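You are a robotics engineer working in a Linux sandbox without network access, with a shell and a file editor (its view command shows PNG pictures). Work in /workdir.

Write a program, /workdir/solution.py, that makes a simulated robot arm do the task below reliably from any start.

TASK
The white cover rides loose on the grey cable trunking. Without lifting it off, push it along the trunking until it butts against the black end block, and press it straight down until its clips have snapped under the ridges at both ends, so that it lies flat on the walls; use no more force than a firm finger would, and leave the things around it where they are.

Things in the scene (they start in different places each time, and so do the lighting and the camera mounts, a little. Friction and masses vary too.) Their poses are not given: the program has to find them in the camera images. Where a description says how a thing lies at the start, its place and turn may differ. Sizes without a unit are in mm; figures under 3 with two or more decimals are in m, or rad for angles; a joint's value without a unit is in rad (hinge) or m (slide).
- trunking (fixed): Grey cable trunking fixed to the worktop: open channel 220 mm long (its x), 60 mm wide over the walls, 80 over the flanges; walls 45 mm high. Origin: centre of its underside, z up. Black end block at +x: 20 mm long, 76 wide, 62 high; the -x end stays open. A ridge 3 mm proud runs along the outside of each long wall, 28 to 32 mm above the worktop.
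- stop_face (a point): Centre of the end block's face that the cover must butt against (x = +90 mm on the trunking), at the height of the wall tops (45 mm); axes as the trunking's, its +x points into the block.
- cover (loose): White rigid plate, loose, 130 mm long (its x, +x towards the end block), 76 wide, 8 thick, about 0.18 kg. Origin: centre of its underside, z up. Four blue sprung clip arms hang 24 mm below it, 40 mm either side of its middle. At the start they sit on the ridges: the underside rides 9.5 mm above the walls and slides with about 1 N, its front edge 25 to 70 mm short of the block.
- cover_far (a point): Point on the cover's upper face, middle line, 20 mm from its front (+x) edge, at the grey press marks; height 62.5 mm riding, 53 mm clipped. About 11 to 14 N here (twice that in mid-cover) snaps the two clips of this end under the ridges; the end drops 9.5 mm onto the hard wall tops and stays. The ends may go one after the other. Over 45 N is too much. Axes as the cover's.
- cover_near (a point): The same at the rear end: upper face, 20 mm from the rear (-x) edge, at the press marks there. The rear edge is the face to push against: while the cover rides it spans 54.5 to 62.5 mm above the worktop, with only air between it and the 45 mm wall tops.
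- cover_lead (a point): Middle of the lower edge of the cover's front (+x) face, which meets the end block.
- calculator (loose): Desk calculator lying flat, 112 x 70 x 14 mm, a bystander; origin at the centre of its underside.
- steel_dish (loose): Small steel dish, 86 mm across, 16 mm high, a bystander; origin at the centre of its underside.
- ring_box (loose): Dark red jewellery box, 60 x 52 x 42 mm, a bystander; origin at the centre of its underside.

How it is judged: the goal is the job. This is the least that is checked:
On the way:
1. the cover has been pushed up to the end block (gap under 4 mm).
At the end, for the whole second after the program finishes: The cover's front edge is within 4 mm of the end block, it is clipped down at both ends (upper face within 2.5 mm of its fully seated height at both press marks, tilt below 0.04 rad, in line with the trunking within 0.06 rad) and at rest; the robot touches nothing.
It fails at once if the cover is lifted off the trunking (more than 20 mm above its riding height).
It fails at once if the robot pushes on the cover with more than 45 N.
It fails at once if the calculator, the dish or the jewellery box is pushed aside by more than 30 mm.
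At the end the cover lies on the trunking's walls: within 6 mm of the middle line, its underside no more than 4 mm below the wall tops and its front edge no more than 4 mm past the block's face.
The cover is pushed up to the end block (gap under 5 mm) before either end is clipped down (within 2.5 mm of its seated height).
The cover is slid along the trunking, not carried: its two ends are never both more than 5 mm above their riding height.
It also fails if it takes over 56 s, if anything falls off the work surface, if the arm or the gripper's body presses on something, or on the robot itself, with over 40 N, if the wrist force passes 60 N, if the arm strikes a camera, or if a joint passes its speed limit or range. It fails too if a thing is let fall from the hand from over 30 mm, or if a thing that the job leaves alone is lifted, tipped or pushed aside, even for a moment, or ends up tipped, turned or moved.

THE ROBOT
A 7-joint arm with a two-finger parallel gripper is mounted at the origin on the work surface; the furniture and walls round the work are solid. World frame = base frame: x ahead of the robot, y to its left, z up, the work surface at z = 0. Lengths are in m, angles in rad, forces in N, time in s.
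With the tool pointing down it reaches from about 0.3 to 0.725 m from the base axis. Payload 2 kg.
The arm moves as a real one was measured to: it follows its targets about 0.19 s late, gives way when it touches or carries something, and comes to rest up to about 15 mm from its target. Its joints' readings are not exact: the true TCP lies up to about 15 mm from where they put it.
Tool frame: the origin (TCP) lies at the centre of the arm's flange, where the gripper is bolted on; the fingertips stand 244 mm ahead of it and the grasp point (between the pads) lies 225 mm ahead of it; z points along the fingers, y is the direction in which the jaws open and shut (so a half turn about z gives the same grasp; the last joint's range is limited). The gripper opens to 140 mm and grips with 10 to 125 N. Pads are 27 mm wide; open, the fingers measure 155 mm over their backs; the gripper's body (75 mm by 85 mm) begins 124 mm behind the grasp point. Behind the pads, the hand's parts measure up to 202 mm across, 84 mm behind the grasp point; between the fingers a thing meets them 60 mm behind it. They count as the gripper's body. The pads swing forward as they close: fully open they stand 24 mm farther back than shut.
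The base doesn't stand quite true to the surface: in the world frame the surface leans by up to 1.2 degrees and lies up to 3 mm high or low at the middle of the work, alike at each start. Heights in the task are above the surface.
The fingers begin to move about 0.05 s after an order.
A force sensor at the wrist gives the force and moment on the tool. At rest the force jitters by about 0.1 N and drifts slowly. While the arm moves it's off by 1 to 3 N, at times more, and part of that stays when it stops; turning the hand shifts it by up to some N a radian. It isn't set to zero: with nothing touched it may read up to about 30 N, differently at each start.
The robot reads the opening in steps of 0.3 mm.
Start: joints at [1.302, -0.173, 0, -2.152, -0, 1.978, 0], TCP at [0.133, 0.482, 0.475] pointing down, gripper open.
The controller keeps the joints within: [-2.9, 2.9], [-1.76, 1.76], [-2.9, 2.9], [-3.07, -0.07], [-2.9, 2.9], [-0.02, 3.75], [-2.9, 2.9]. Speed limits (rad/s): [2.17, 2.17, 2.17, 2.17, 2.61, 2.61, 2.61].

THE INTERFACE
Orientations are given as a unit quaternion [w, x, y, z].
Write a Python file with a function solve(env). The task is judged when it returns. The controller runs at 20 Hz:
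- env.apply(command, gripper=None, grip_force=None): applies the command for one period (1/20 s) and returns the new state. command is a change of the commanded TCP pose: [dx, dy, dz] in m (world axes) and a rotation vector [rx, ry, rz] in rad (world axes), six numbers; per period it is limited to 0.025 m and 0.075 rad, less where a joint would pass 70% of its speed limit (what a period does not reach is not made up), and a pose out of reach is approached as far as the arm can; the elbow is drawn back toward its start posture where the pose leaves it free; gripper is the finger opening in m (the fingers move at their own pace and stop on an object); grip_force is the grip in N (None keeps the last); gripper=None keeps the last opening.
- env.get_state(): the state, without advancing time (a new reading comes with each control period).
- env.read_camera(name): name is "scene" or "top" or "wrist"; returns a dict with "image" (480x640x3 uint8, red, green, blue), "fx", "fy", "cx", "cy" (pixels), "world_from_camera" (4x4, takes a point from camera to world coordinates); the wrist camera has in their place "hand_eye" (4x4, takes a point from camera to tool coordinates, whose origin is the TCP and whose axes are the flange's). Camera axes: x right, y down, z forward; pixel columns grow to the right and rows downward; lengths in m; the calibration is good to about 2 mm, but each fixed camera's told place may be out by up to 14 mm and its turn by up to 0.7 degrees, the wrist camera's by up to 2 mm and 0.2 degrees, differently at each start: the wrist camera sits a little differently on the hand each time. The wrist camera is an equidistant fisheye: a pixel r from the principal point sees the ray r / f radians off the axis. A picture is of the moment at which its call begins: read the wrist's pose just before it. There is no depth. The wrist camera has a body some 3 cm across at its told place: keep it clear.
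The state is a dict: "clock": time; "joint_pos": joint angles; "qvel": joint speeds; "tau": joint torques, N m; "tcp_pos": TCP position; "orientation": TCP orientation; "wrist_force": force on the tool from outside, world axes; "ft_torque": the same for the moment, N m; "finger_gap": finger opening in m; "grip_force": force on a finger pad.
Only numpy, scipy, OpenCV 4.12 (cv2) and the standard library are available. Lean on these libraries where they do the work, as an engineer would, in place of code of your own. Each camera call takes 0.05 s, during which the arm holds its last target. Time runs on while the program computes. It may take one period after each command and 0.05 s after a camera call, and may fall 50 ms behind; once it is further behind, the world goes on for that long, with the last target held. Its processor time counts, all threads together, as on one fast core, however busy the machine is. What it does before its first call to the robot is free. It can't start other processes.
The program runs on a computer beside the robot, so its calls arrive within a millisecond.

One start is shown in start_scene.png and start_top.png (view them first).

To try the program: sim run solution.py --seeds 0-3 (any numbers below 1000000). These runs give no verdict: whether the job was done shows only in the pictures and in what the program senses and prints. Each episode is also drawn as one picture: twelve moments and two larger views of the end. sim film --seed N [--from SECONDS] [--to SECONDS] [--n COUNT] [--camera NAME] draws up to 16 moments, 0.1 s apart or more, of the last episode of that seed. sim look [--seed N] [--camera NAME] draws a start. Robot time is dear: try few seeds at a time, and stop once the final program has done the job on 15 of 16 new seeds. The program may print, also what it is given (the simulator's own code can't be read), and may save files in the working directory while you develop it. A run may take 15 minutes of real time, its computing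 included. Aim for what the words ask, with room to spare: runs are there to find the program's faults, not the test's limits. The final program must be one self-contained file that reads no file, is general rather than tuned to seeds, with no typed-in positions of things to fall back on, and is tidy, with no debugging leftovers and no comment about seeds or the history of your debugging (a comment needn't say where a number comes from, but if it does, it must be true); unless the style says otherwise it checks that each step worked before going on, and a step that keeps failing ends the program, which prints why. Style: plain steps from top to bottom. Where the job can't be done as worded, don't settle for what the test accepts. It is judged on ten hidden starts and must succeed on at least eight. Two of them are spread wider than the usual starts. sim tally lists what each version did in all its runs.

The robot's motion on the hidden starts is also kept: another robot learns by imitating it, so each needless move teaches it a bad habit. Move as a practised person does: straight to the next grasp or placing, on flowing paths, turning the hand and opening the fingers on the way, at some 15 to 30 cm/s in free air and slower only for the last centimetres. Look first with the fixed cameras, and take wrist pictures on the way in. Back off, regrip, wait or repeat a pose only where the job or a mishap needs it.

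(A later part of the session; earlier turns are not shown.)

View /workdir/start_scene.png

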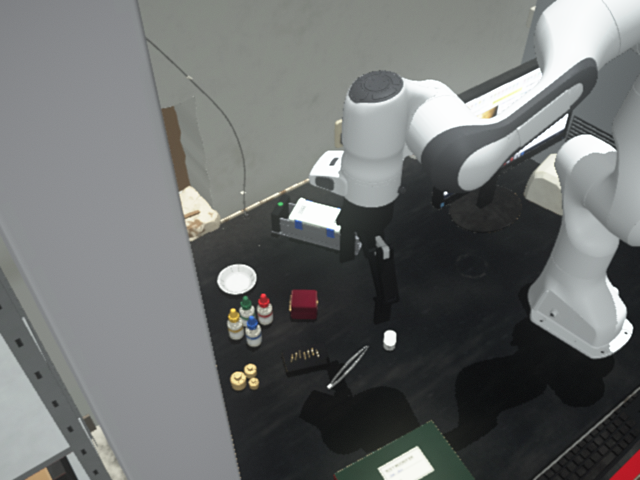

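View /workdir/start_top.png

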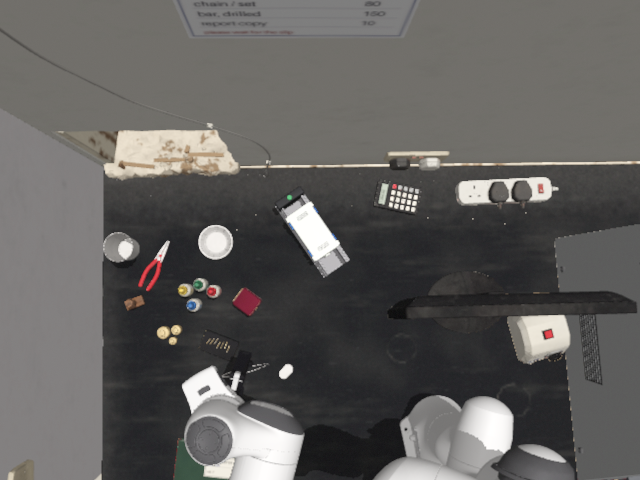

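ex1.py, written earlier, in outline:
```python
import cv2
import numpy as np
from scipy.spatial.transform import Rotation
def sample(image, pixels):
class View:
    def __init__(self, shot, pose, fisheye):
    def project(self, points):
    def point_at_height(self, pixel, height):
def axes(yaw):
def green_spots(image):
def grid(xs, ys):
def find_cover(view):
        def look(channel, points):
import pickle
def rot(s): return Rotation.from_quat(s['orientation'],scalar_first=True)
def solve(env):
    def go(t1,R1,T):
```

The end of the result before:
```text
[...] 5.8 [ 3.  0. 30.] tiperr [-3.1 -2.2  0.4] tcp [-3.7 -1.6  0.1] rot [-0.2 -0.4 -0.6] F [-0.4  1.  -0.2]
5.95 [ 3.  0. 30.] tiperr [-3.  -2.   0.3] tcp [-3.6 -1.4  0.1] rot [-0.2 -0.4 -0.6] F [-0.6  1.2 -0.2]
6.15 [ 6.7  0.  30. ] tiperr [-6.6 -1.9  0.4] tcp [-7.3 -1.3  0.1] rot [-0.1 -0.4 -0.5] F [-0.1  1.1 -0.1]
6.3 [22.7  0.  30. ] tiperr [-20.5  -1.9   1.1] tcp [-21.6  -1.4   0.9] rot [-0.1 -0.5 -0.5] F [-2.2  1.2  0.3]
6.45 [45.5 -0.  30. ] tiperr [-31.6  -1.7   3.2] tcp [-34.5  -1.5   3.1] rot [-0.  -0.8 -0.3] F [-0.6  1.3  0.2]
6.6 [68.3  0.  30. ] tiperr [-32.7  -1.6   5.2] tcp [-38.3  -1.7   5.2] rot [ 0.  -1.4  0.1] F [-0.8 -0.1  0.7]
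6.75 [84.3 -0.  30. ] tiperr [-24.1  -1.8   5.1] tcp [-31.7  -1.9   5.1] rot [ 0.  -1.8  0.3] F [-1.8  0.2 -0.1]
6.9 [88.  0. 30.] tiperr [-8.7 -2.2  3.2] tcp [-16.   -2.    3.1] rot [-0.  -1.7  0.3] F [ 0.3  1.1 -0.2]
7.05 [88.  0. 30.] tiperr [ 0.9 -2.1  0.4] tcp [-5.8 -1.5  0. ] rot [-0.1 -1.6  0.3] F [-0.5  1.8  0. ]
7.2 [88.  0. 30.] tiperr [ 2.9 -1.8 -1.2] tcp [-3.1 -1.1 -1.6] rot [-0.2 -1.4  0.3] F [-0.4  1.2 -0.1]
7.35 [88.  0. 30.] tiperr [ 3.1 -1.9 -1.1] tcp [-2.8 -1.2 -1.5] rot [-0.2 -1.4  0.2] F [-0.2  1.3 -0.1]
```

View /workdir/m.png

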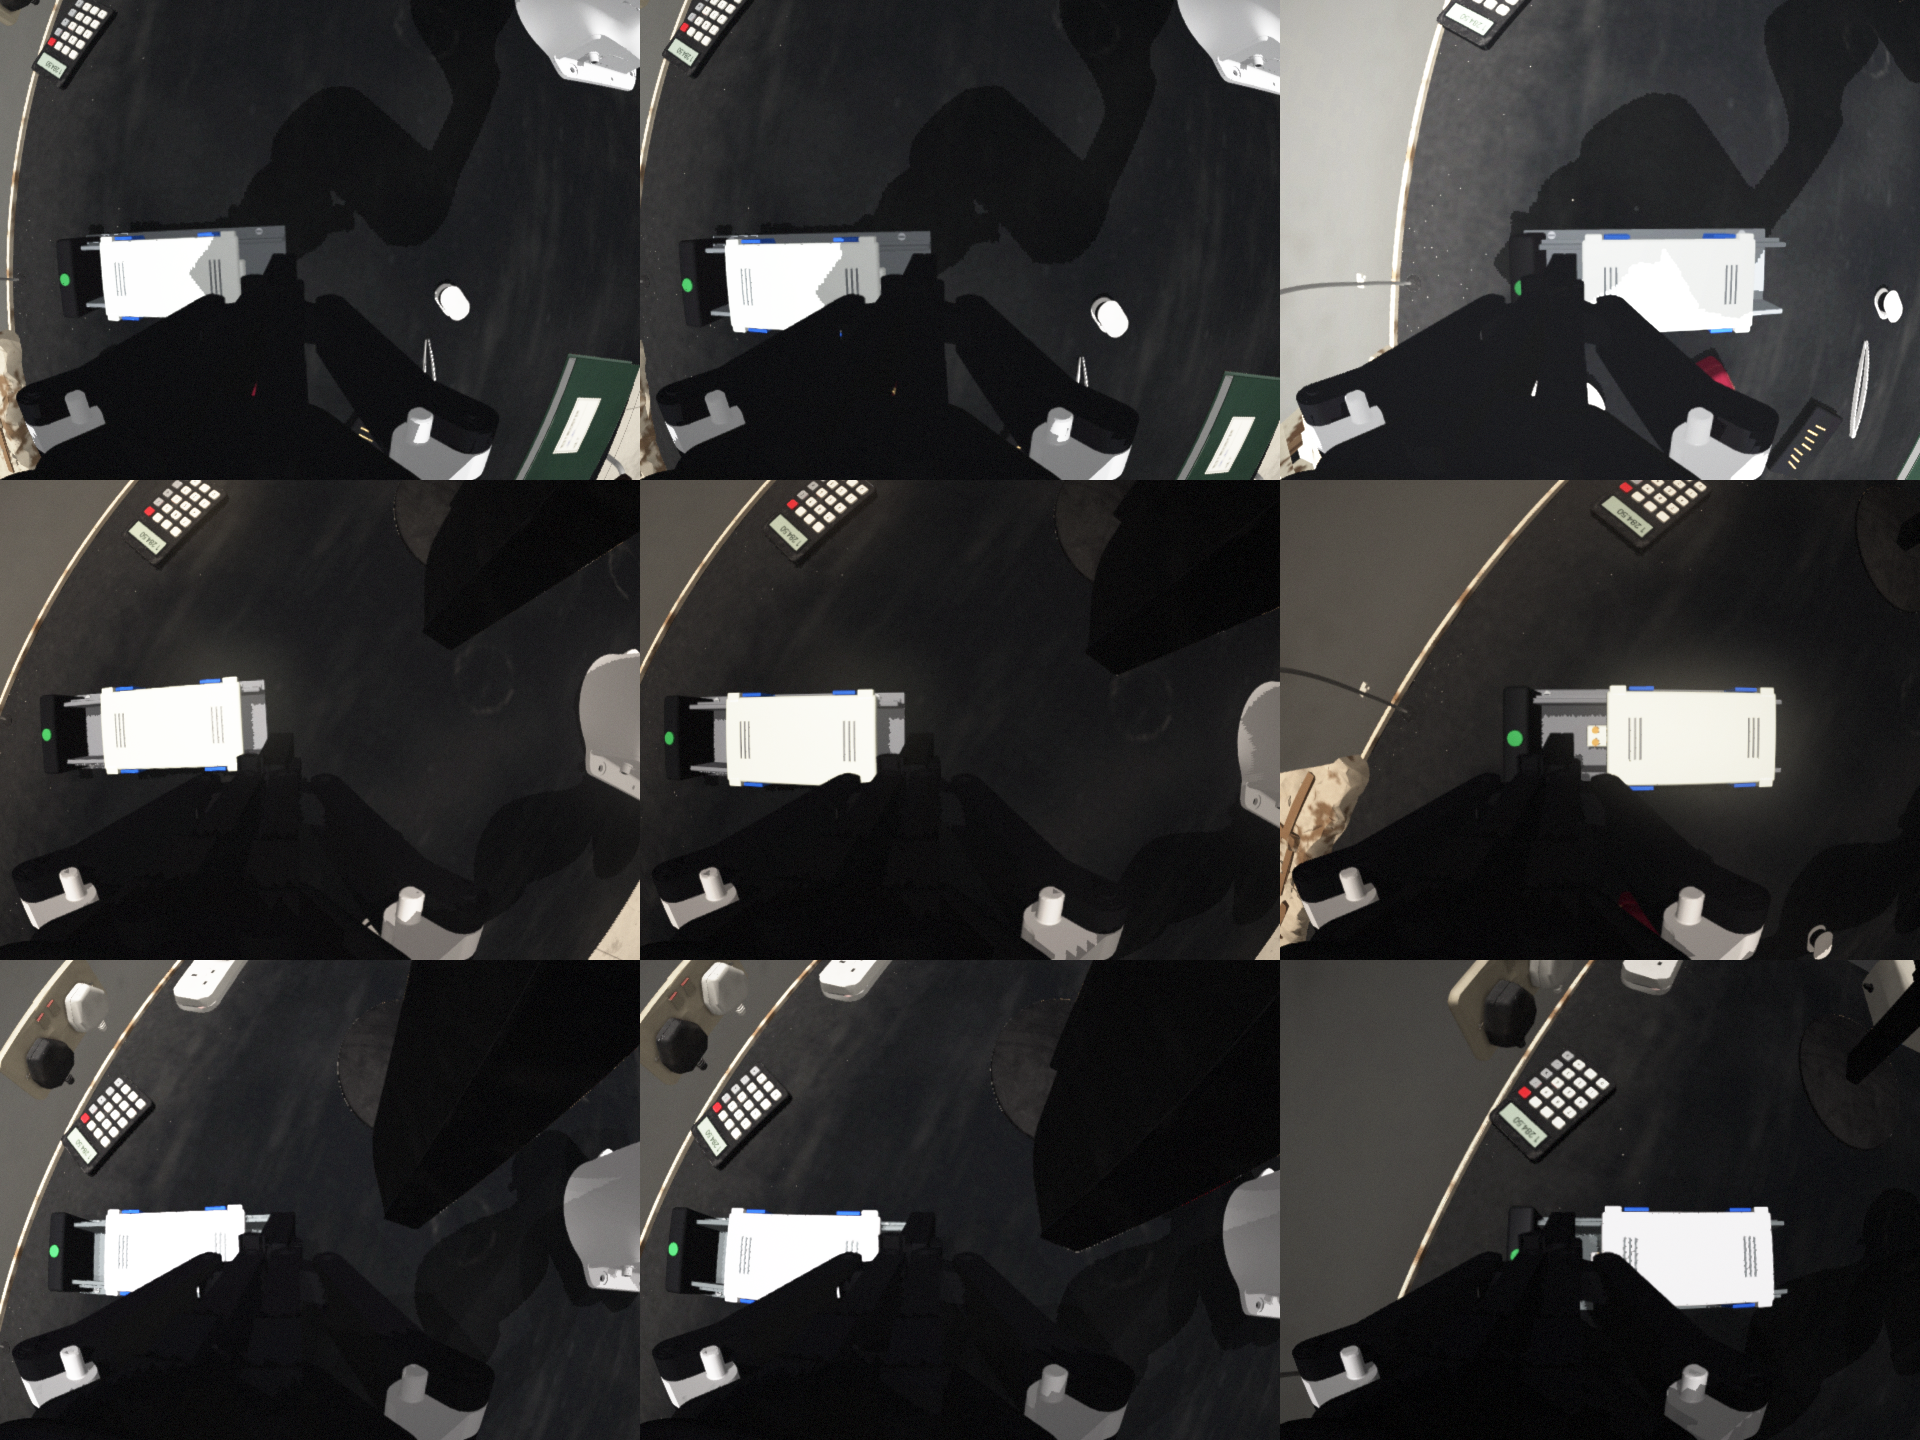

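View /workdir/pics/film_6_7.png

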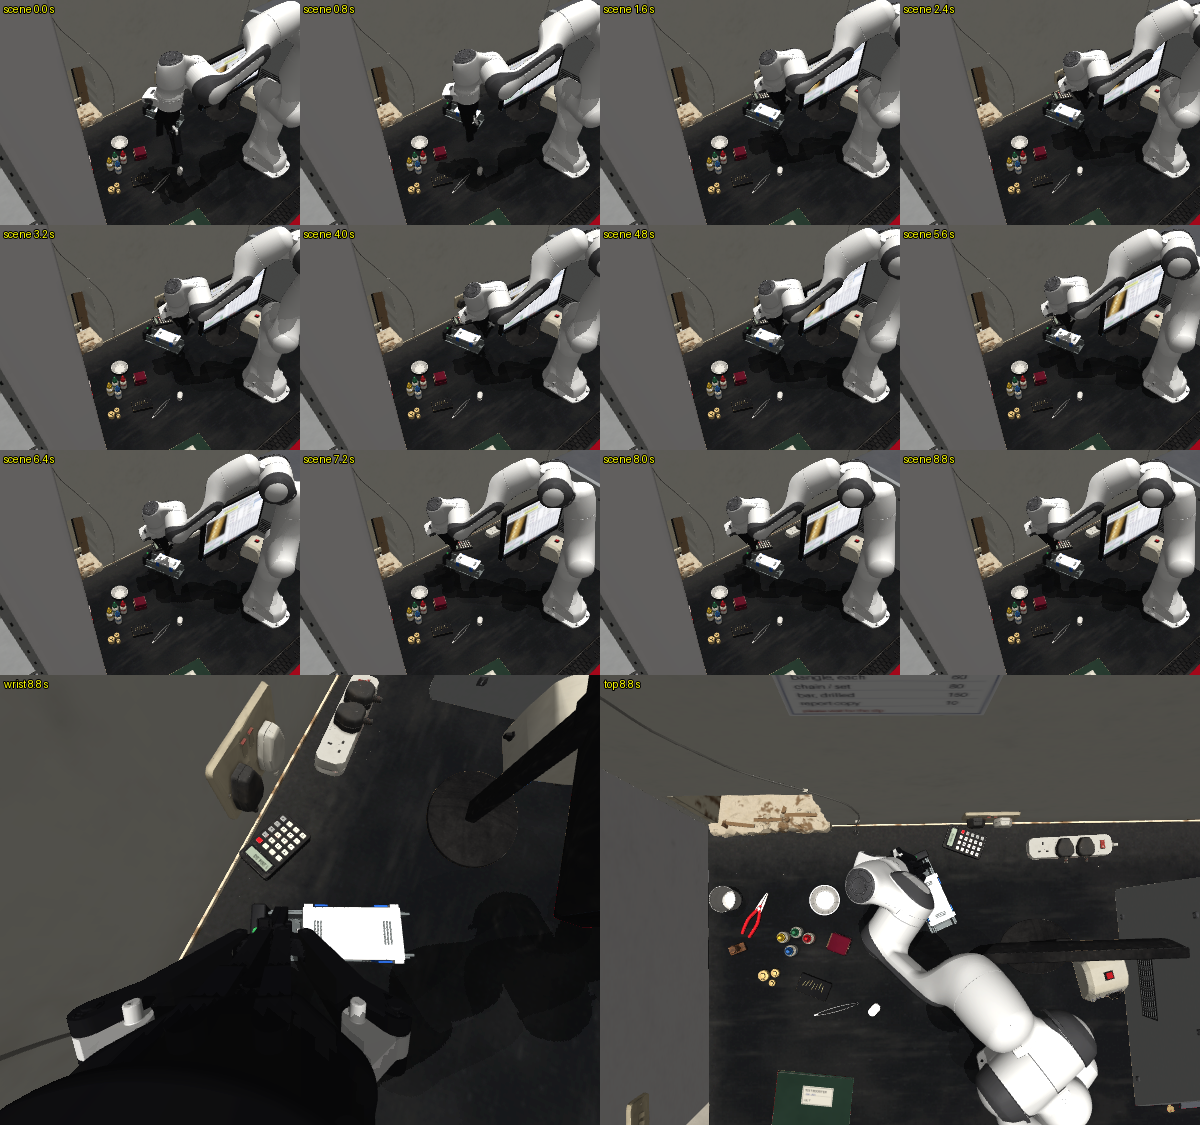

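```bash
cd /workdir; cat > t4.py <<'E'
from ex1 import *
np.set_printoptions(precision=4,suppress=True,linewidth=200)
def wv(s,sh):
    T=np.eye(4);T[:3,:3]=rot(s).as_matrix();T[:3,3]=s['tcp_pos'];return View(sh,T@sh['hand_eye'],True)
if __name__=='__main__':
  rows=[]
  for k in (36112,98177,51919):
    d=pickle.load(open(f'data/ex1_{k}.pkl','rb'));r=[]
    for i,x0 in ((2,20),(4,215)):
        s,sh=d['shots'][i];v=wv(s,sh)
        print(d['est'],find_cover(v))
        im=cv2.resize((255*(sh['image'][190:350,x0:x0+310]/255)**.7).astype(np.uint8),None,fx=3.2,fy=3.2,interpolation=cv2.INTER_CUBIC)
        for p in v.project(s['tcp_pos']+rot(s).apply(grid([-.0135,.0135],[-.01,0,.01])+[0,0,.244])):
            cv2.circle(im,tuple(((p-[x0,190]+.5)*3.2).astype(int)),2,(255,0,0),-1)
        r.append(im)
    rows.append(np.hstack(r))
  cv2.imwrite('m.png',np.vstack(rows)[...,::-1])
E
python3 t4.py
```

View /workdir/m.png

```text
(array([0.417 , 0.3794, 0.0625]), np.float64(0.15707963267948966), array([0.5247, 0.3965, 0.0625])) (np.float32(82.23985), array([0.4199, 0.3815, 0.0625]), np.float64(0.1832595714594046), array([0.531 , 0.4021, 0.0625]), [82])
(array([0.417 , 0.3794, 0.0625]), np.float64(0.15707963267948966), array([0.5247, 0.3965, 0.0625])) (np.float32(74.0158), array([0.4185, 0.3808, 0.0625]), np.float64(0.15707963267948966), array([0.5301, 0.3985, 0.0625]), [74])
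(array([0.4092, 0.3104, 0.0625]), np.float64(0.6283185307179586), array([0.5151, 0.3874, 0.0625])) (np.float32(159.25787), array([0.4288, 0.298 , 0.0625]), np.float64(0.6283185307179586), array([0.538 , 0.3774, 0.0625]), [159])
(array([0.4092, 0.3104, 0.0625]), np.float64(0.6283185307179586), array([0.5151, 0.3874, 0.0625])) (np.float32(179.53212), array([0.4292, 0.2948, 0.0625]), np.float64(0.6283185307179586), array([0.5352, 0.3718, 0.0625]), [180])
(array([0.4469, 0.2111, 0.0625]), np.float64(0.4188790204786391), array([0.5593, 0.2611, 0.0625])) (np.float32(22.06913), array([0.4517, 0.213 , 0.0625]), np.float64(0.44505895925855404), array([0.5681, 0.2685, 0.0625]), [22])
(array([0.4469, 0.2111, 0.0625]), np.float64(0.4188790204786391), array([0.5593, 0.2611, 0.0625])) (np.float32(99.175674), array([0.4484, 0.2135, 0.0625]), np.float64(0.39269908169872414), array([0.5676, 0.2628, 0.0625]), [99])
```

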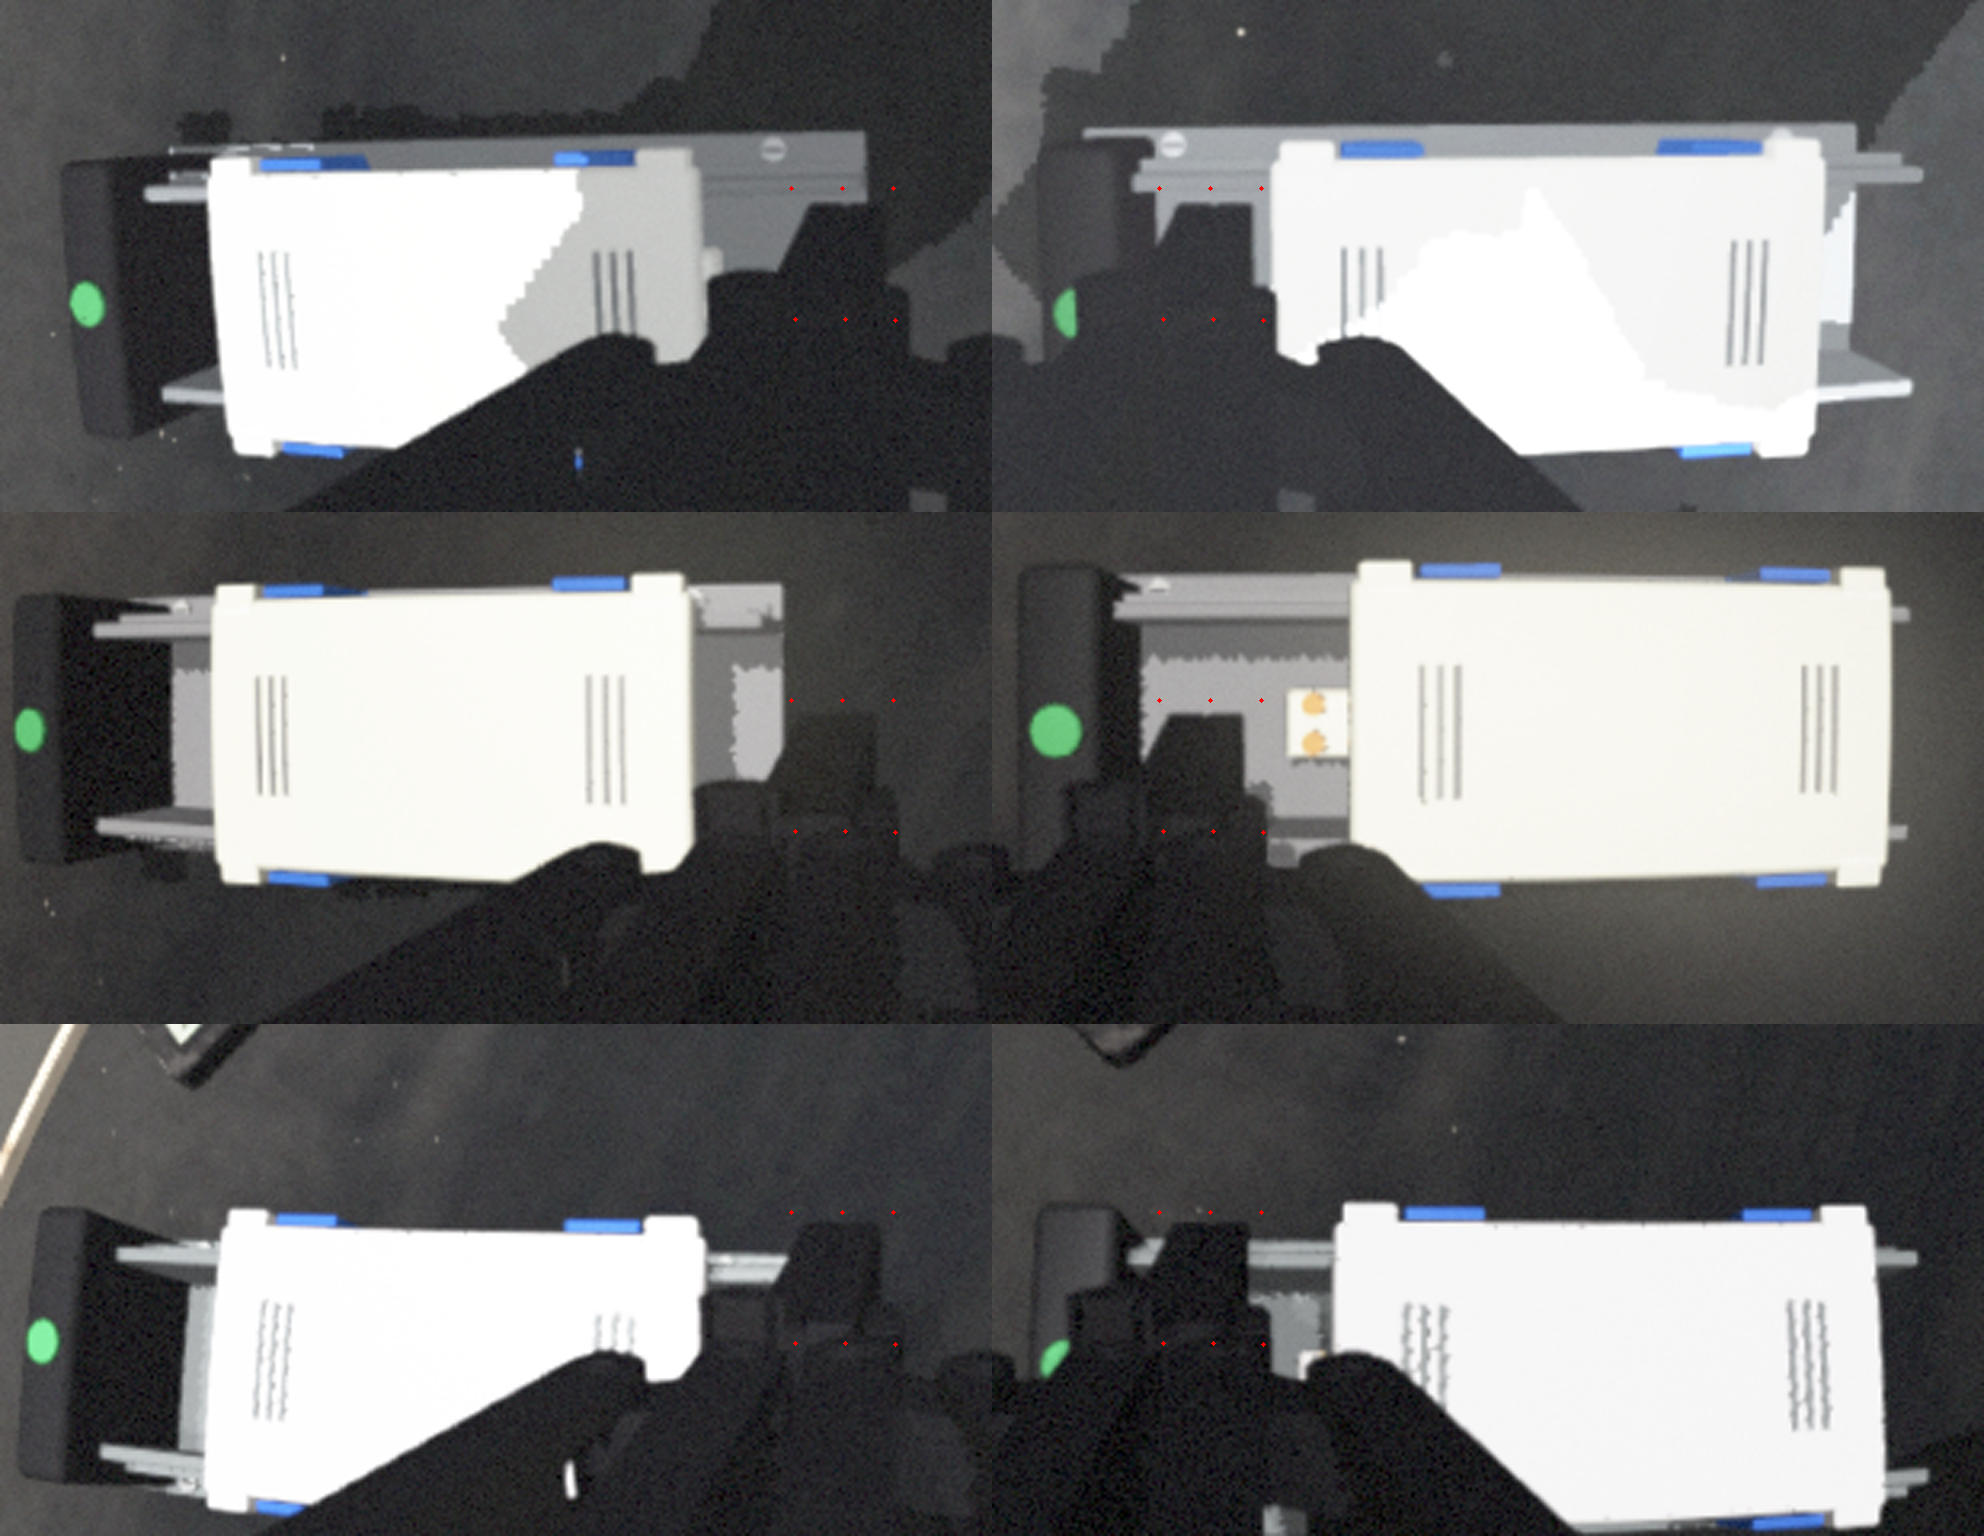

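```bash
cd /workdir; cat > solution.py <<'E'
"""Slide the trunking's cover up to the end block, then clip it down at both ends.

The shut fingers serve as one fingertip. The top camera finds the cover, wrist pictures taken
on the way in refine its pose, and the wrist force ends the push and each press.
Units: m, rad, s, N.
"""
from collections import deque
from typing import NamedTuple

import cv2
import numpy as np
from scipy.interpolate import CubicSpline
from scipy.ndimage import gaussian_filter1d
from scipy.optimize import least_squares
from scipy.spatial.transform import Rotation

PERIOD = 0.05
LAG_PERIODS = 4
UP = np.array([0.0, 0.0, 1.0])
STILL = np.zeros(3)

# The cover and the end block.
HALF_LENGTH = 0.065
HALF_WIDTH = 0.034          # the white plate without its clips and guides
THICKNESS = 0.008
RIDING_HEIGHT = 0.0625      # upper face; the block's top is level with it
CLIP_DROP = 0.0095
PRESS_MARK = 0.045          # from the cover's middle
DOT_BEHIND_FACE = 0.010     # the green dot on top of the block

# The hand. It always leans a little, so that a known edge of the fingertips is the lowest.
TIP = np.array([0.011, 0.0, 0.244])
TIP_HALF_THICKNESS = 0.0075
TIP_TO_WRIST = 0.35
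WRIST_MIN_Y = 0.33          # keeps the arm clear of the monitor
WRIST_MAX_X = 0.56          # keeps the arm clear of the back wall

# The job.
PUSH_DEPTH = 0.016          # fingertip below the cover's upper face
BUTT_FORCE = 6.0
TOUCH_FORCE = 3.5
SEAT_FORCE = 12.0
PRESS_LIMIT = 25.0
GAP_LIMIT = 0.003
TRIES = 3


class StepFailed(Exception):
    """A step of the job did not work."""


# ---------------------------------------------------------------- seeing

def axes(yaw):
    return Rotation.from_rotvec(np.multiply.outer(yaw, UP)).as_matrix()


def grid(xs, ys):
    return np.array([[x, y, 0.0] for x in xs for y in ys])


class Cover(NamedTuple):
    centre: np.ndarray      # middle of the upper face
    yaw: float
    gap: float              # from the front edge to the block

    @property
    def ahead(self):
        return axes(self.yaw)[:, 0]

    def at(self, x, y=0.0, z=0.0):
        return self.centre + axes(self.yaw) @ [x, y, z]


# Points on the front, rear, left and right edges of the cover, and their outward normals.
OUTLINE = np.vstack([grid([HALF_LENGTH, -HALF_LENGTH], np.linspace(-0.029, 0.029, 20)),
                     grid(np.linspace(-0.047, 0.047, 20), [HALF_WIDTH]),
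                     grid(np.linspace(-0.047, 0.047, 20), [-HALF_WIDTH])])
NORMALS = np.repeat([[1.0, 0, 0], [-1.0, 0, 0], [0, 1.0, 0], [0, -1.0, 0]], 20, axis=0)
CLIPS = grid([-0.044, -0.036, 0.036, 0.044], [-0.0355, 0.0355])


class View:
    """A picture and its geometry; with a tool pose it is the wrist camera's fisheye."""

    def __init__(self, shot, tool_pose=None):
        red, green, blue = cv2.split(shot["image"])
        self.white = cv2.min(red, blue).astype(np.float32)
        self.blue = cv2.subtract(blue, red)
        self.green = cv2.subtract(green, cv2.max(red, blue))
        self.focal = np.array([shot["fx"], shot["fy"]])
        self.principal = np.array([shot["cx"], shot["cy"]])
        self.tool_pose = tool_pose
        pose = shot["world_from_camera"] if tool_pose is None else tool_pose @ shot["hand_eye"]
        self.turn, self.place = pose[:3, :3], pose[:3, 3]

    def project(self, points):
        local = (points - self.place) @ self.turn
        if self.tool_pose is None:
            scale = 1 / local[..., 2:]
        else:
            radius = np.linalg.norm(local[..., :2], axis=-1, keepdims=True) + 1e-12
            scale = np.arctan2(radius, local[..., 2:]) / radius
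        return self.principal + self.focal * local[..., :2] * scale

    def sample(self, channel, points):
        pixels = self.project(points).reshape(-1, points.shape[-2], 2).astype(np.float32)
        return cv2.remap(channel, pixels, None, cv2.INTER_LINEAR).reshape(points.shape[:-1])

    def point_at_height(self, pixel, height):
        offset = (pixel - self.principal) / self.focal
        if self.tool_pose is None:
            ray = self.turn @ [*offset, 1.0]
        else:
            angle = np.linalg.norm(offset)
            ray = self.turn @ [*offset * np.sinc(angle / np.pi), np.cos(angle)]
        return self.place + ray * (height - self.place[2]) / ray[2]

    def clear_of_fingers(self, points):
        """Which points lie outside the shut hand's silhouette, drawn in the fingertips' plane."""
        turn, origin = self.tool_pose[:3, :3], self.tool_pose[:3, 3]
        eye, rays = (self.place - origin) @ turn, (points - self.place) @ turn
        x, y, _ = (eye + rays * (TIP[2] - eye[2]) / rays[:, 2:]).T
        return x < np.interp(y, [-0.2, -0.05, -0.017, -0.011, -0.01, 0.01, 0.016, 0.03, 0.06, 0.2],
                             [0.12, 0.014, 0.012, 0.003, -0.014, -0.014, 0.0, 0.0, 0.016, 0.09])

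    def green_spots(self):
        _, _, stats, centres = cv2.connectedComponentsWithStats((self.green > 35).astype(np.uint8))
        return centres[1:][stats[1:, cv2.CC_STAT_AREA] >= 4]


def match_behind_dot(view, dot, yaws, gaps):
    """Among covers in line with the block's dot, the most like a white plate with blue clips."""
    reaches = DOT_BEHIND_FACE + gaps + HALF_LENGTH

    def look(channel, points):
        local = points - reaches[:, None, None] * [1, 0, 0]
        return view.sample(channel, dot + local @ axes(-yaws)[:, None])

    inside = look(view.white, (OUTLINE - 0.003 * NORMALS)[::3])
    outside = look(view.white, (OUTLINE + 0.003 * NORMALS)[::3])
    scores = (np.clip(inside - outside, -80, 80) * inside / 255).mean(axis=-1)
    scores += np.minimum(look(view.blue, CLIPS), 80).mean(axis=-1) / 2
    i, j = np.unravel_index(scores.argmax(), scores.shape)
    return scores[i, j], Cover(dot - reaches[j] * axes(yaws[i])[:, 0], yaws[i], gaps[j])


def find_cover(view):
    """The cover as the top camera sees it, or None."""
    yaws = np.radians(np.arange(-180, 180, 1.5))
    always_covered = grid([-0.10, -0.13], [-0.02, 0.02]) @ axes(-yaws)
    best_score, best = 35.0, None
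    for pixel in view.green_spots():
        dot = view.point_at_height(pixel, RIDING_HEIGHT)
        brightest = np.argsort(view.sample(view.white, dot + always_covered).min(axis=1))[-16:]
        score, cover = match_behind_dot(view, dot, yaws[brightest], np.arange(0, 0.11, 0.002))
        if score > best_score:
            best_score, best = score, cover
    return best


def find_edges(view, points, normals, reach):
    """Going outward through each point: where the white first falls off, and whether it does."""
    steps = np.arange(-reach, reach, 0.0002)
    lines = points[:, None] + steps[:, None] * normals[:, None]
    profiles = view.sample(view.white, lines)
    fall = -gaussian_filter1d(profiles, 2.5, order=1, mode="nearest")
    strong = fall > np.maximum(0.25 * fall.max(axis=1, keepdims=True), 1.5)
    peaks = strong & (fall >= np.roll(fall, 1, axis=1)) & (fall > np.roll(fall, -1, axis=1))
    edges = lines[np.arange(len(points)), peaks.argmax(axis=1)]
    return edges, peaks.any(axis=1) & (profiles[:, 0] > 70) & view.clear_of_fingers(points)


def measure_cover(view, guess):
    """The cover fitted to its outline in a wrist picture, or None. Its size gives its height."""
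    expected_dot = guess.at(HALF_LENGTH + guess.gap + DOT_BEHIND_FACE)
    pixel = min(view.green_spots(), default=None,
                key=lambda spot: np.linalg.norm(spot - view.project(expected_dot)))
    if pixel is None:
        return None
    dot = view.point_at_height(pixel, guess.centre[2])
    if np.linalg.norm(dot - expected_dot) > 0.07:
        return None
    _, rough = match_behind_dot(view, dot, guess.yaw + np.radians(np.arange(-4.5, 5, 1.5)),
                                guess.gap + np.arange(-0.02, 0.021, 0.002))
    pose = np.array([*rough.centre, rough.yaw])

    # A side face turned to the camera is white too, and widens the outline.
    outline = OUTLINE.copy()
    eye = (view.place - rough.centre) @ axes(rough.yaw)
    outline[np.sum((eye - OUTLINE) * NORMALS, axis=1) > 0, 2] = -THICKNESS / 2

    def misfit(pose, edges, seen):
        eye, rays = (view.place - pose[:3]) @ axes(pose[3]), (edges - view.place) @ axes(pose[3])
        hits = eye + rays * (outline[:, 2:] - eye[2]) / rays[:, 2:]
        off_edge = np.sum((hits - outline) * NORMALS, axis=1)[seen]
        return np.append(off_edge, 0.05 * (pose[2] - guess.centre[2]))

    for reach in (0.009, 0.004):
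        turn = axes(pose[3])
        edges, seen = find_edges(view, pose[:3] + outline @ turn.T, NORMALS @ turn.T, reach)
        fit = least_squares(misfit, pose, args=(edges, seen), loss="cauchy", f_scale=reach / 8,
                            x_scale=[0.01, 0.01, 0.03, 0.2], ftol=1e-3, gtol=None, max_nfev=25)
        pose = fit.x
    if np.sum(np.abs(fit.fun) < 0.001) < max(25, 0.6 * seen.sum()):
        return None
    dot_ahead = (view.point_at_height(pixel, pose[2]) - pose[:3]) @ axes(pose[3])[:, 0]
    return Cover(pose[:3], pose[3], dot_ahead - DOT_BEHIND_FACE - HALF_LENGTH)


# ---------------------------------------------------------------- moving

class Arm:
    """Leads the fingertip along smooth paths, trimming out the arm's steady tracking error."""

    def __init__(self, env):
        self.env = env
        self.state = env.get_state()
        self.sent_place, self.sent_turn = self.state["tcp_pos"], self.turn
        self.start_turn = self.turn
        self.goal = np.append(self.tip, STILL)      # fingertip, and rotation since the start
        self.rate = np.zeros(6)
        self.trim = np.zeros(3)
        self.past_goals = deque([self.tip], maxlen=LAG_PERIODS + 1)
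        self.forces = deque([self.state["wrist_force"]], maxlen=8)

    @property
    def turn(self):
        return Rotation.from_quat(np.roll(self.state["orientation"], -1))

    @property
    def tip(self):
        return self.state["tcp_pos"] + self.turn.apply(TIP)

    def step(self, goal, trimmed=np.eye(3)):
        """One control period; `trimmed` projects onto the directions that are free of contact."""
        self.goal, self.rate = goal, (goal - self.goal) / PERIOD
        turn = Rotation.from_rotvec(goal[3:]) * self.start_turn
        place = goal[:3] + self.trim - turn.apply(TIP)
        command = np.append(place - self.sent_place, (turn * self.sent_turn.inv()).as_rotvec())
        self.state = self.env.apply(command, gripper=0.0, grip_force=60.0)
        self.sent_place, self.sent_turn = place, turn
        self.forces.append(self.state["wrist_force"])
        self.past_goals.append(goal[:3])
        error = np.clip(trimmed @ (self.past_goals[0] - self.tip), -0.004, 0.004)
        self.trim = np.clip(self.trim + 0.08 * error, -0.02, 0.02)

    def glide(self, times, points, end_velocity=STILL, turn=None, stop_at=None):
        """Pass through the points at the given times; a new turn is reached at the first."""
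        swing = self.goal[3:] if turn is None else (turn * self.start_turn.inv()).as_rotvec()
        path = CubicSpline([0, *times], [self.goal[:3], *points],
                           bc_type=((1, self.rate[:3]), (1, end_velocity)))
        turning = CubicSpline([0, times[0]], [self.goal[3:], swing],
                              bc_type=((1, self.rate[3:] * (turn is not None)), (1, STILL)))
        for t in PERIOD * np.arange(1, round((stop_at or times[-1]) / PERIOD) + 1):
            self.step(np.append(path(min(t, times[-1])), turning(min(t, times[0]))))

    def advance(self, direction, speed):
        """One period straight on, into a possible contact."""
        self.step(self.goal + np.append(direction * speed * PERIOD, STILL),
                  np.eye(3) - np.outer(direction, direction))

    def ease_off(self, direction, clearance):
        """Take back what the arm has given way in a contact, and `clearance` more."""
        distance = (self.goal[:3] - self.tip) @ direction + clearance
        for _ in range(5):
            self.advance(-direction, distance / (5 * PERIOD))
        self.past_goals.extend([self.goal[:3]] * LAG_PERIODS)

    def free_force(self):
        """The sensor's reading lately, to serve as its zero while nothing is touched."""
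        return np.median(self.forces, axis=0)

    def resistance(self, direction, zero):
        return (zero - (self.forces[-1] + self.forces[-2]) / 2) @ direction

    def look(self, guess):
        self.state = self.env.get_state()
        pose = np.eye(4)
        pose[:3, :3], pose[:3, 3] = self.turn.as_matrix(), self.state["tcp_pos"]
        return measure_cover(View(self.env.read_camera("wrist"), pose), guess)


# ---------------------------------------------------------------- the steps

def locate(env):
    for _ in range(TRIES):
        cover = find_cover(View(env.read_camera("top")))
        if cover:
            return cover
    raise StepFailed("the top camera does not show the cover and the end block")


def hand_turn(cover):
    """A finger's flat back faces the block, and the hand leans away from monitor and wall."""
    start, end = cover.at(-HALF_LENGTH - 0.03), cover.at(PRESS_MARK + cover.gap)
    left = np.clip((WRIST_MIN_Y - start[1]) / TIP_TO_WRIST, 0.14, 0.5)
    back = np.clip((end[0] - WRIST_MAX_X) / TIP_TO_WRIST, 0.0, 0.12)
    upright = Rotation.from_matrix([[0, 1, 0], [1, 0, 0], [0, 0, -1]])
    return Rotation.from_euler("ZYX", [cover.yaw, -back, -left]) * upright


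def way_in(cover):
    """Fingertip positions above and then behind the cover's rear face."""
    return [cover.at(-HALF_LENGTH - 0.035, 0.005, 0.04),
            cover.at(-HALF_LENGTH - 0.020, 0.005, -PUSH_DEPTH)]


def approach(arm, cover):
    """Swing down behind the cover, shutting the fingers and taking two pictures on the way."""
    turn = hand_turn(cover)
    travel = max(1.3, np.linalg.norm(way_in(cover)[0] - arm.tip) / 0.21)
    arm.glide([travel, travel + 0.7], way_in(cover), 0.04 * cover.ahead, turn, travel - 0.4)
    cover = arm.look(cover) or cover
    arm.glide([0.4, 1.1], way_in(cover), 0.04 * cover.ahead, turn, 0.4)
    for attempt in range(1, TRIES + 1):
        seen = arm.look(cover)
        if seen:
            arm.glide([0.4 + 0.3 * attempt], way_in(seen)[1:], 0.04 * seen.ahead)
            return seen
        arm.glide([0.5], [way_in(cover)[0] + 0.03 * attempt * UP])
    raise StepFailed("the wrist camera does not show the cover")


def push(arm, cover):
    """Slide the cover until the block resists; returns the cover in its new place."""
    ahead, zero = cover.ahead, arm.free_force()
    butted = Cover(cover.at(cover.gap), cover.yaw, 0.0)
    end = butted.at(-HALF_LENGTH - TIP_HALF_THICKNESS)
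    speed = arm.rate[:3] @ ahead
    while True:
        to_go = (end - arm.goal[:3]) @ ahead
        speed = min(speed + 0.015, np.clip(4 * to_go, 0.025, 0.10))
        arm.advance(ahead, speed)
        force, short = arm.resistance(ahead, zero), (end - arm.tip) @ ahead
        if force > (BUTT_FORCE if short < 0.008 else 2 * BUTT_FORCE):
            break
        if short < -0.015 or to_go < -0.05:
            raise StepFailed("the finger missed the cover's rear face")
    seen = arm.look(butted)
    arm.ease_off(ahead, 0.004)
    if seen.gap > GAP_LIMIT if seen else abs(short) > 0.008:
        raise StepFailed("the cover stuck short of the end block")
    return seen or butted


def press(arm, cover):
    """Press down until this end has dropped onto the walls; returns whether it has."""
    zero, touched_at = arm.free_force(), None
    force, seated = 0.0, False
    while not seated and force < PRESS_LIMIT and arm.goal[2] > cover.centre[2] - 0.06:
        arm.advance(-UP, 0.025)
        force = arm.resistance(-UP, zero)
        if touched_at is None and force > TOUCH_FORCE:
            touched_at = arm.tip[2]
        seated = force > SEAT_FORCE and touched_at - arm.tip[2] > 0.6 * CLIP_DROP
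    arm.ease_off(-UP, 0.003)
    return seated


def solve(env):
    cv2.setNumThreads(1)
    arm = Arm(env)
    try:
        cover = locate(env)
        cover = approach(arm, cover)
        cover = push(arm, cover)
        arm.rate[:] = 0
        arm.glide([0.35, 0.85], [cover.at(-HALF_LENGTH - 0.011, 0.002, 0.007),
                                 cover.at(-PRESS_MARK - 0.002, 0, 0.007)], -0.025 * UP)
        print(press(arm, cover))
        arm.glide([0.25, 0.6, 1.0], [cover.at(-PRESS_MARK + 0.01, 0, 0.010), cover.at(0.015, 0, 0.018),
                               cover.at(PRESS_MARK, 0, 0.008)], -0.025 * UP)
        print(press(arm, cover))
        arm.glide([0.7], [arm.tip - arm.turn.apply([0, 0, 0.09])])
        print(arm.look(cover))
    except StepFailed as failure:
        print("Stopped:", failure)
E
cat > harness.txt <<'E'

import pickle,time
_solve=solve;_mc=measure_cover;_step=Arm.step
LOG=[];SHOTS=[]
def measure_cover(view,guess,*a,**k):
    t=time.process_time();r=_mc(view,guess,*a,**k);t=time.process_time()-t
    SHOTS[-1].update(pose=view.tool_pose,guess=tuple(guess),res=r and tuple(r))
    print('look t=%.2f cpu=%.3f'%(LOG[-1][0]['clock'],t),r and ((r.centre*1e3).round(1).tolist(),round(float(np.degrees(r.yaw)),1),round(float(r.gap*1e3),1)))
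    return r
def step(self,*a,**k):
    import sys
    _step(self,*a,**k);LOG.append((self.state,self.goal.copy(),self.tip,self.trim.copy(),sys._getframe(2).f_code.co_name+'/'+sys._getframe(1).f_code.co_name))
Arm.step=step
class Env:
    def __init__(s,e): s.e=e;s.apply=e.apply;s.get_state=e.get_state
    def read_camera(s,n):
        r=s.e.read_camera(n);SHOTS.append(dict(name=n,shot=r));return r
def solve(env):
    try: _solve(Env(env))
    finally:
        k=int(SHOTS[0]['shot']['image'].sum())%100000;print('key',k)
        pickle.dump(dict(log=LOG,shots=SHOTS,scene=env.read_camera('scene')),open(f'data/run_{k}.pkl','wb'))
E
cat > t5.py <<'E'
from solution import *
import pickle,time
for k in (36112,98177,51919):
    d=pickle.load(open(f'data/ex1_{k}.pkl','rb'));g=find_cover(View(d['top']));print('top',g)
    for s,sh in d['shots']:
        T=np.eye(4);T[:3,:3]=Rotation.from_quat(np.roll(s['orientation'],-1)).as_matrix();T[:3,3]=s['tcp_pos']
        t=time.process_time();r=measure_cover(View(sh,T),g);print(r and ((r.centre*1e3).round(1),np.degrees(r.yaw).round(2),round(r.gap*1e3,1)),round(time.process_time()-t,3))
E
OMP_NUM_THREADS=1 python3 t5.py
```

```text
top Cover(centre=array([0.41701211, 0.37944874, 0.0625    ]), yaw=np.float64(0.15707963267948966), gap=np.float64(0.034))
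(array([419.4, 382.7,  67.3]), np.float64(9.04), np.float64(35.4)) 0.011
(array([418.8, 382.5,  67.9]), np.float64(9.22), np.float64(35.3)) 0.008
(array([417.9, 382.8,  67.5]), np.float64(9.28), np.float64(35.4)) 0.009
(array([421.2, 381.2,  82.5]), np.float64(9.08), np.float64(22.7)) 0.01
(array([419.5, 380.2,  60.2]), np.float64(9.03), np.float64(37.7)) 0.009
top Cover(centre=array([0.41077475, 0.31160777, 0.0625    ]), yaw=np.float64(0.6283185307179586), gap=np.float64(0.054))
(array([429. , 296.6,  65.5]), np.float64(35.97), np.float64(58.7)) 0.008
(array([428.8, 296.4,  65.4]), np.float64(36.26), np.float64(58.7)) 0.009
(array([428.1, 297.1,  64.6]), np.float64(36.17), np.float64(59.1)) 0.007
(array([427.9, 295.6,  62.2]), np.float64(35.93), np.float64(59.0)) 0.008
(array([428. , 294.1,  60.9]), np.float64(35.65), np.float64(57.9)) 0.007
top Cover(centre=array([0.44510473, 0.21025009, 0.0625    ]), yaw=np.float64(0.4188790204786391), gap=np.float64(0.05))
(array([448.5, 216.1,  69.1]), np.float64(23.77), np.float64(50.9)) 0.009
(array([451.1, 216.2,  64.5]), np.float64(23.67), np.float64(51.7)) 0.008
(array([447.8, 216.3,  67.4]), np.float64(23.69), np.float64(51.6)) 0.008
(array([448.1, 215.1,  67.6]), np.float64(23.55), np.float64(49.9)) 0.006
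(array([448.7, 213.2,  63.6]), np.float64(23.35), np.float64(53.5)) 0.007
```

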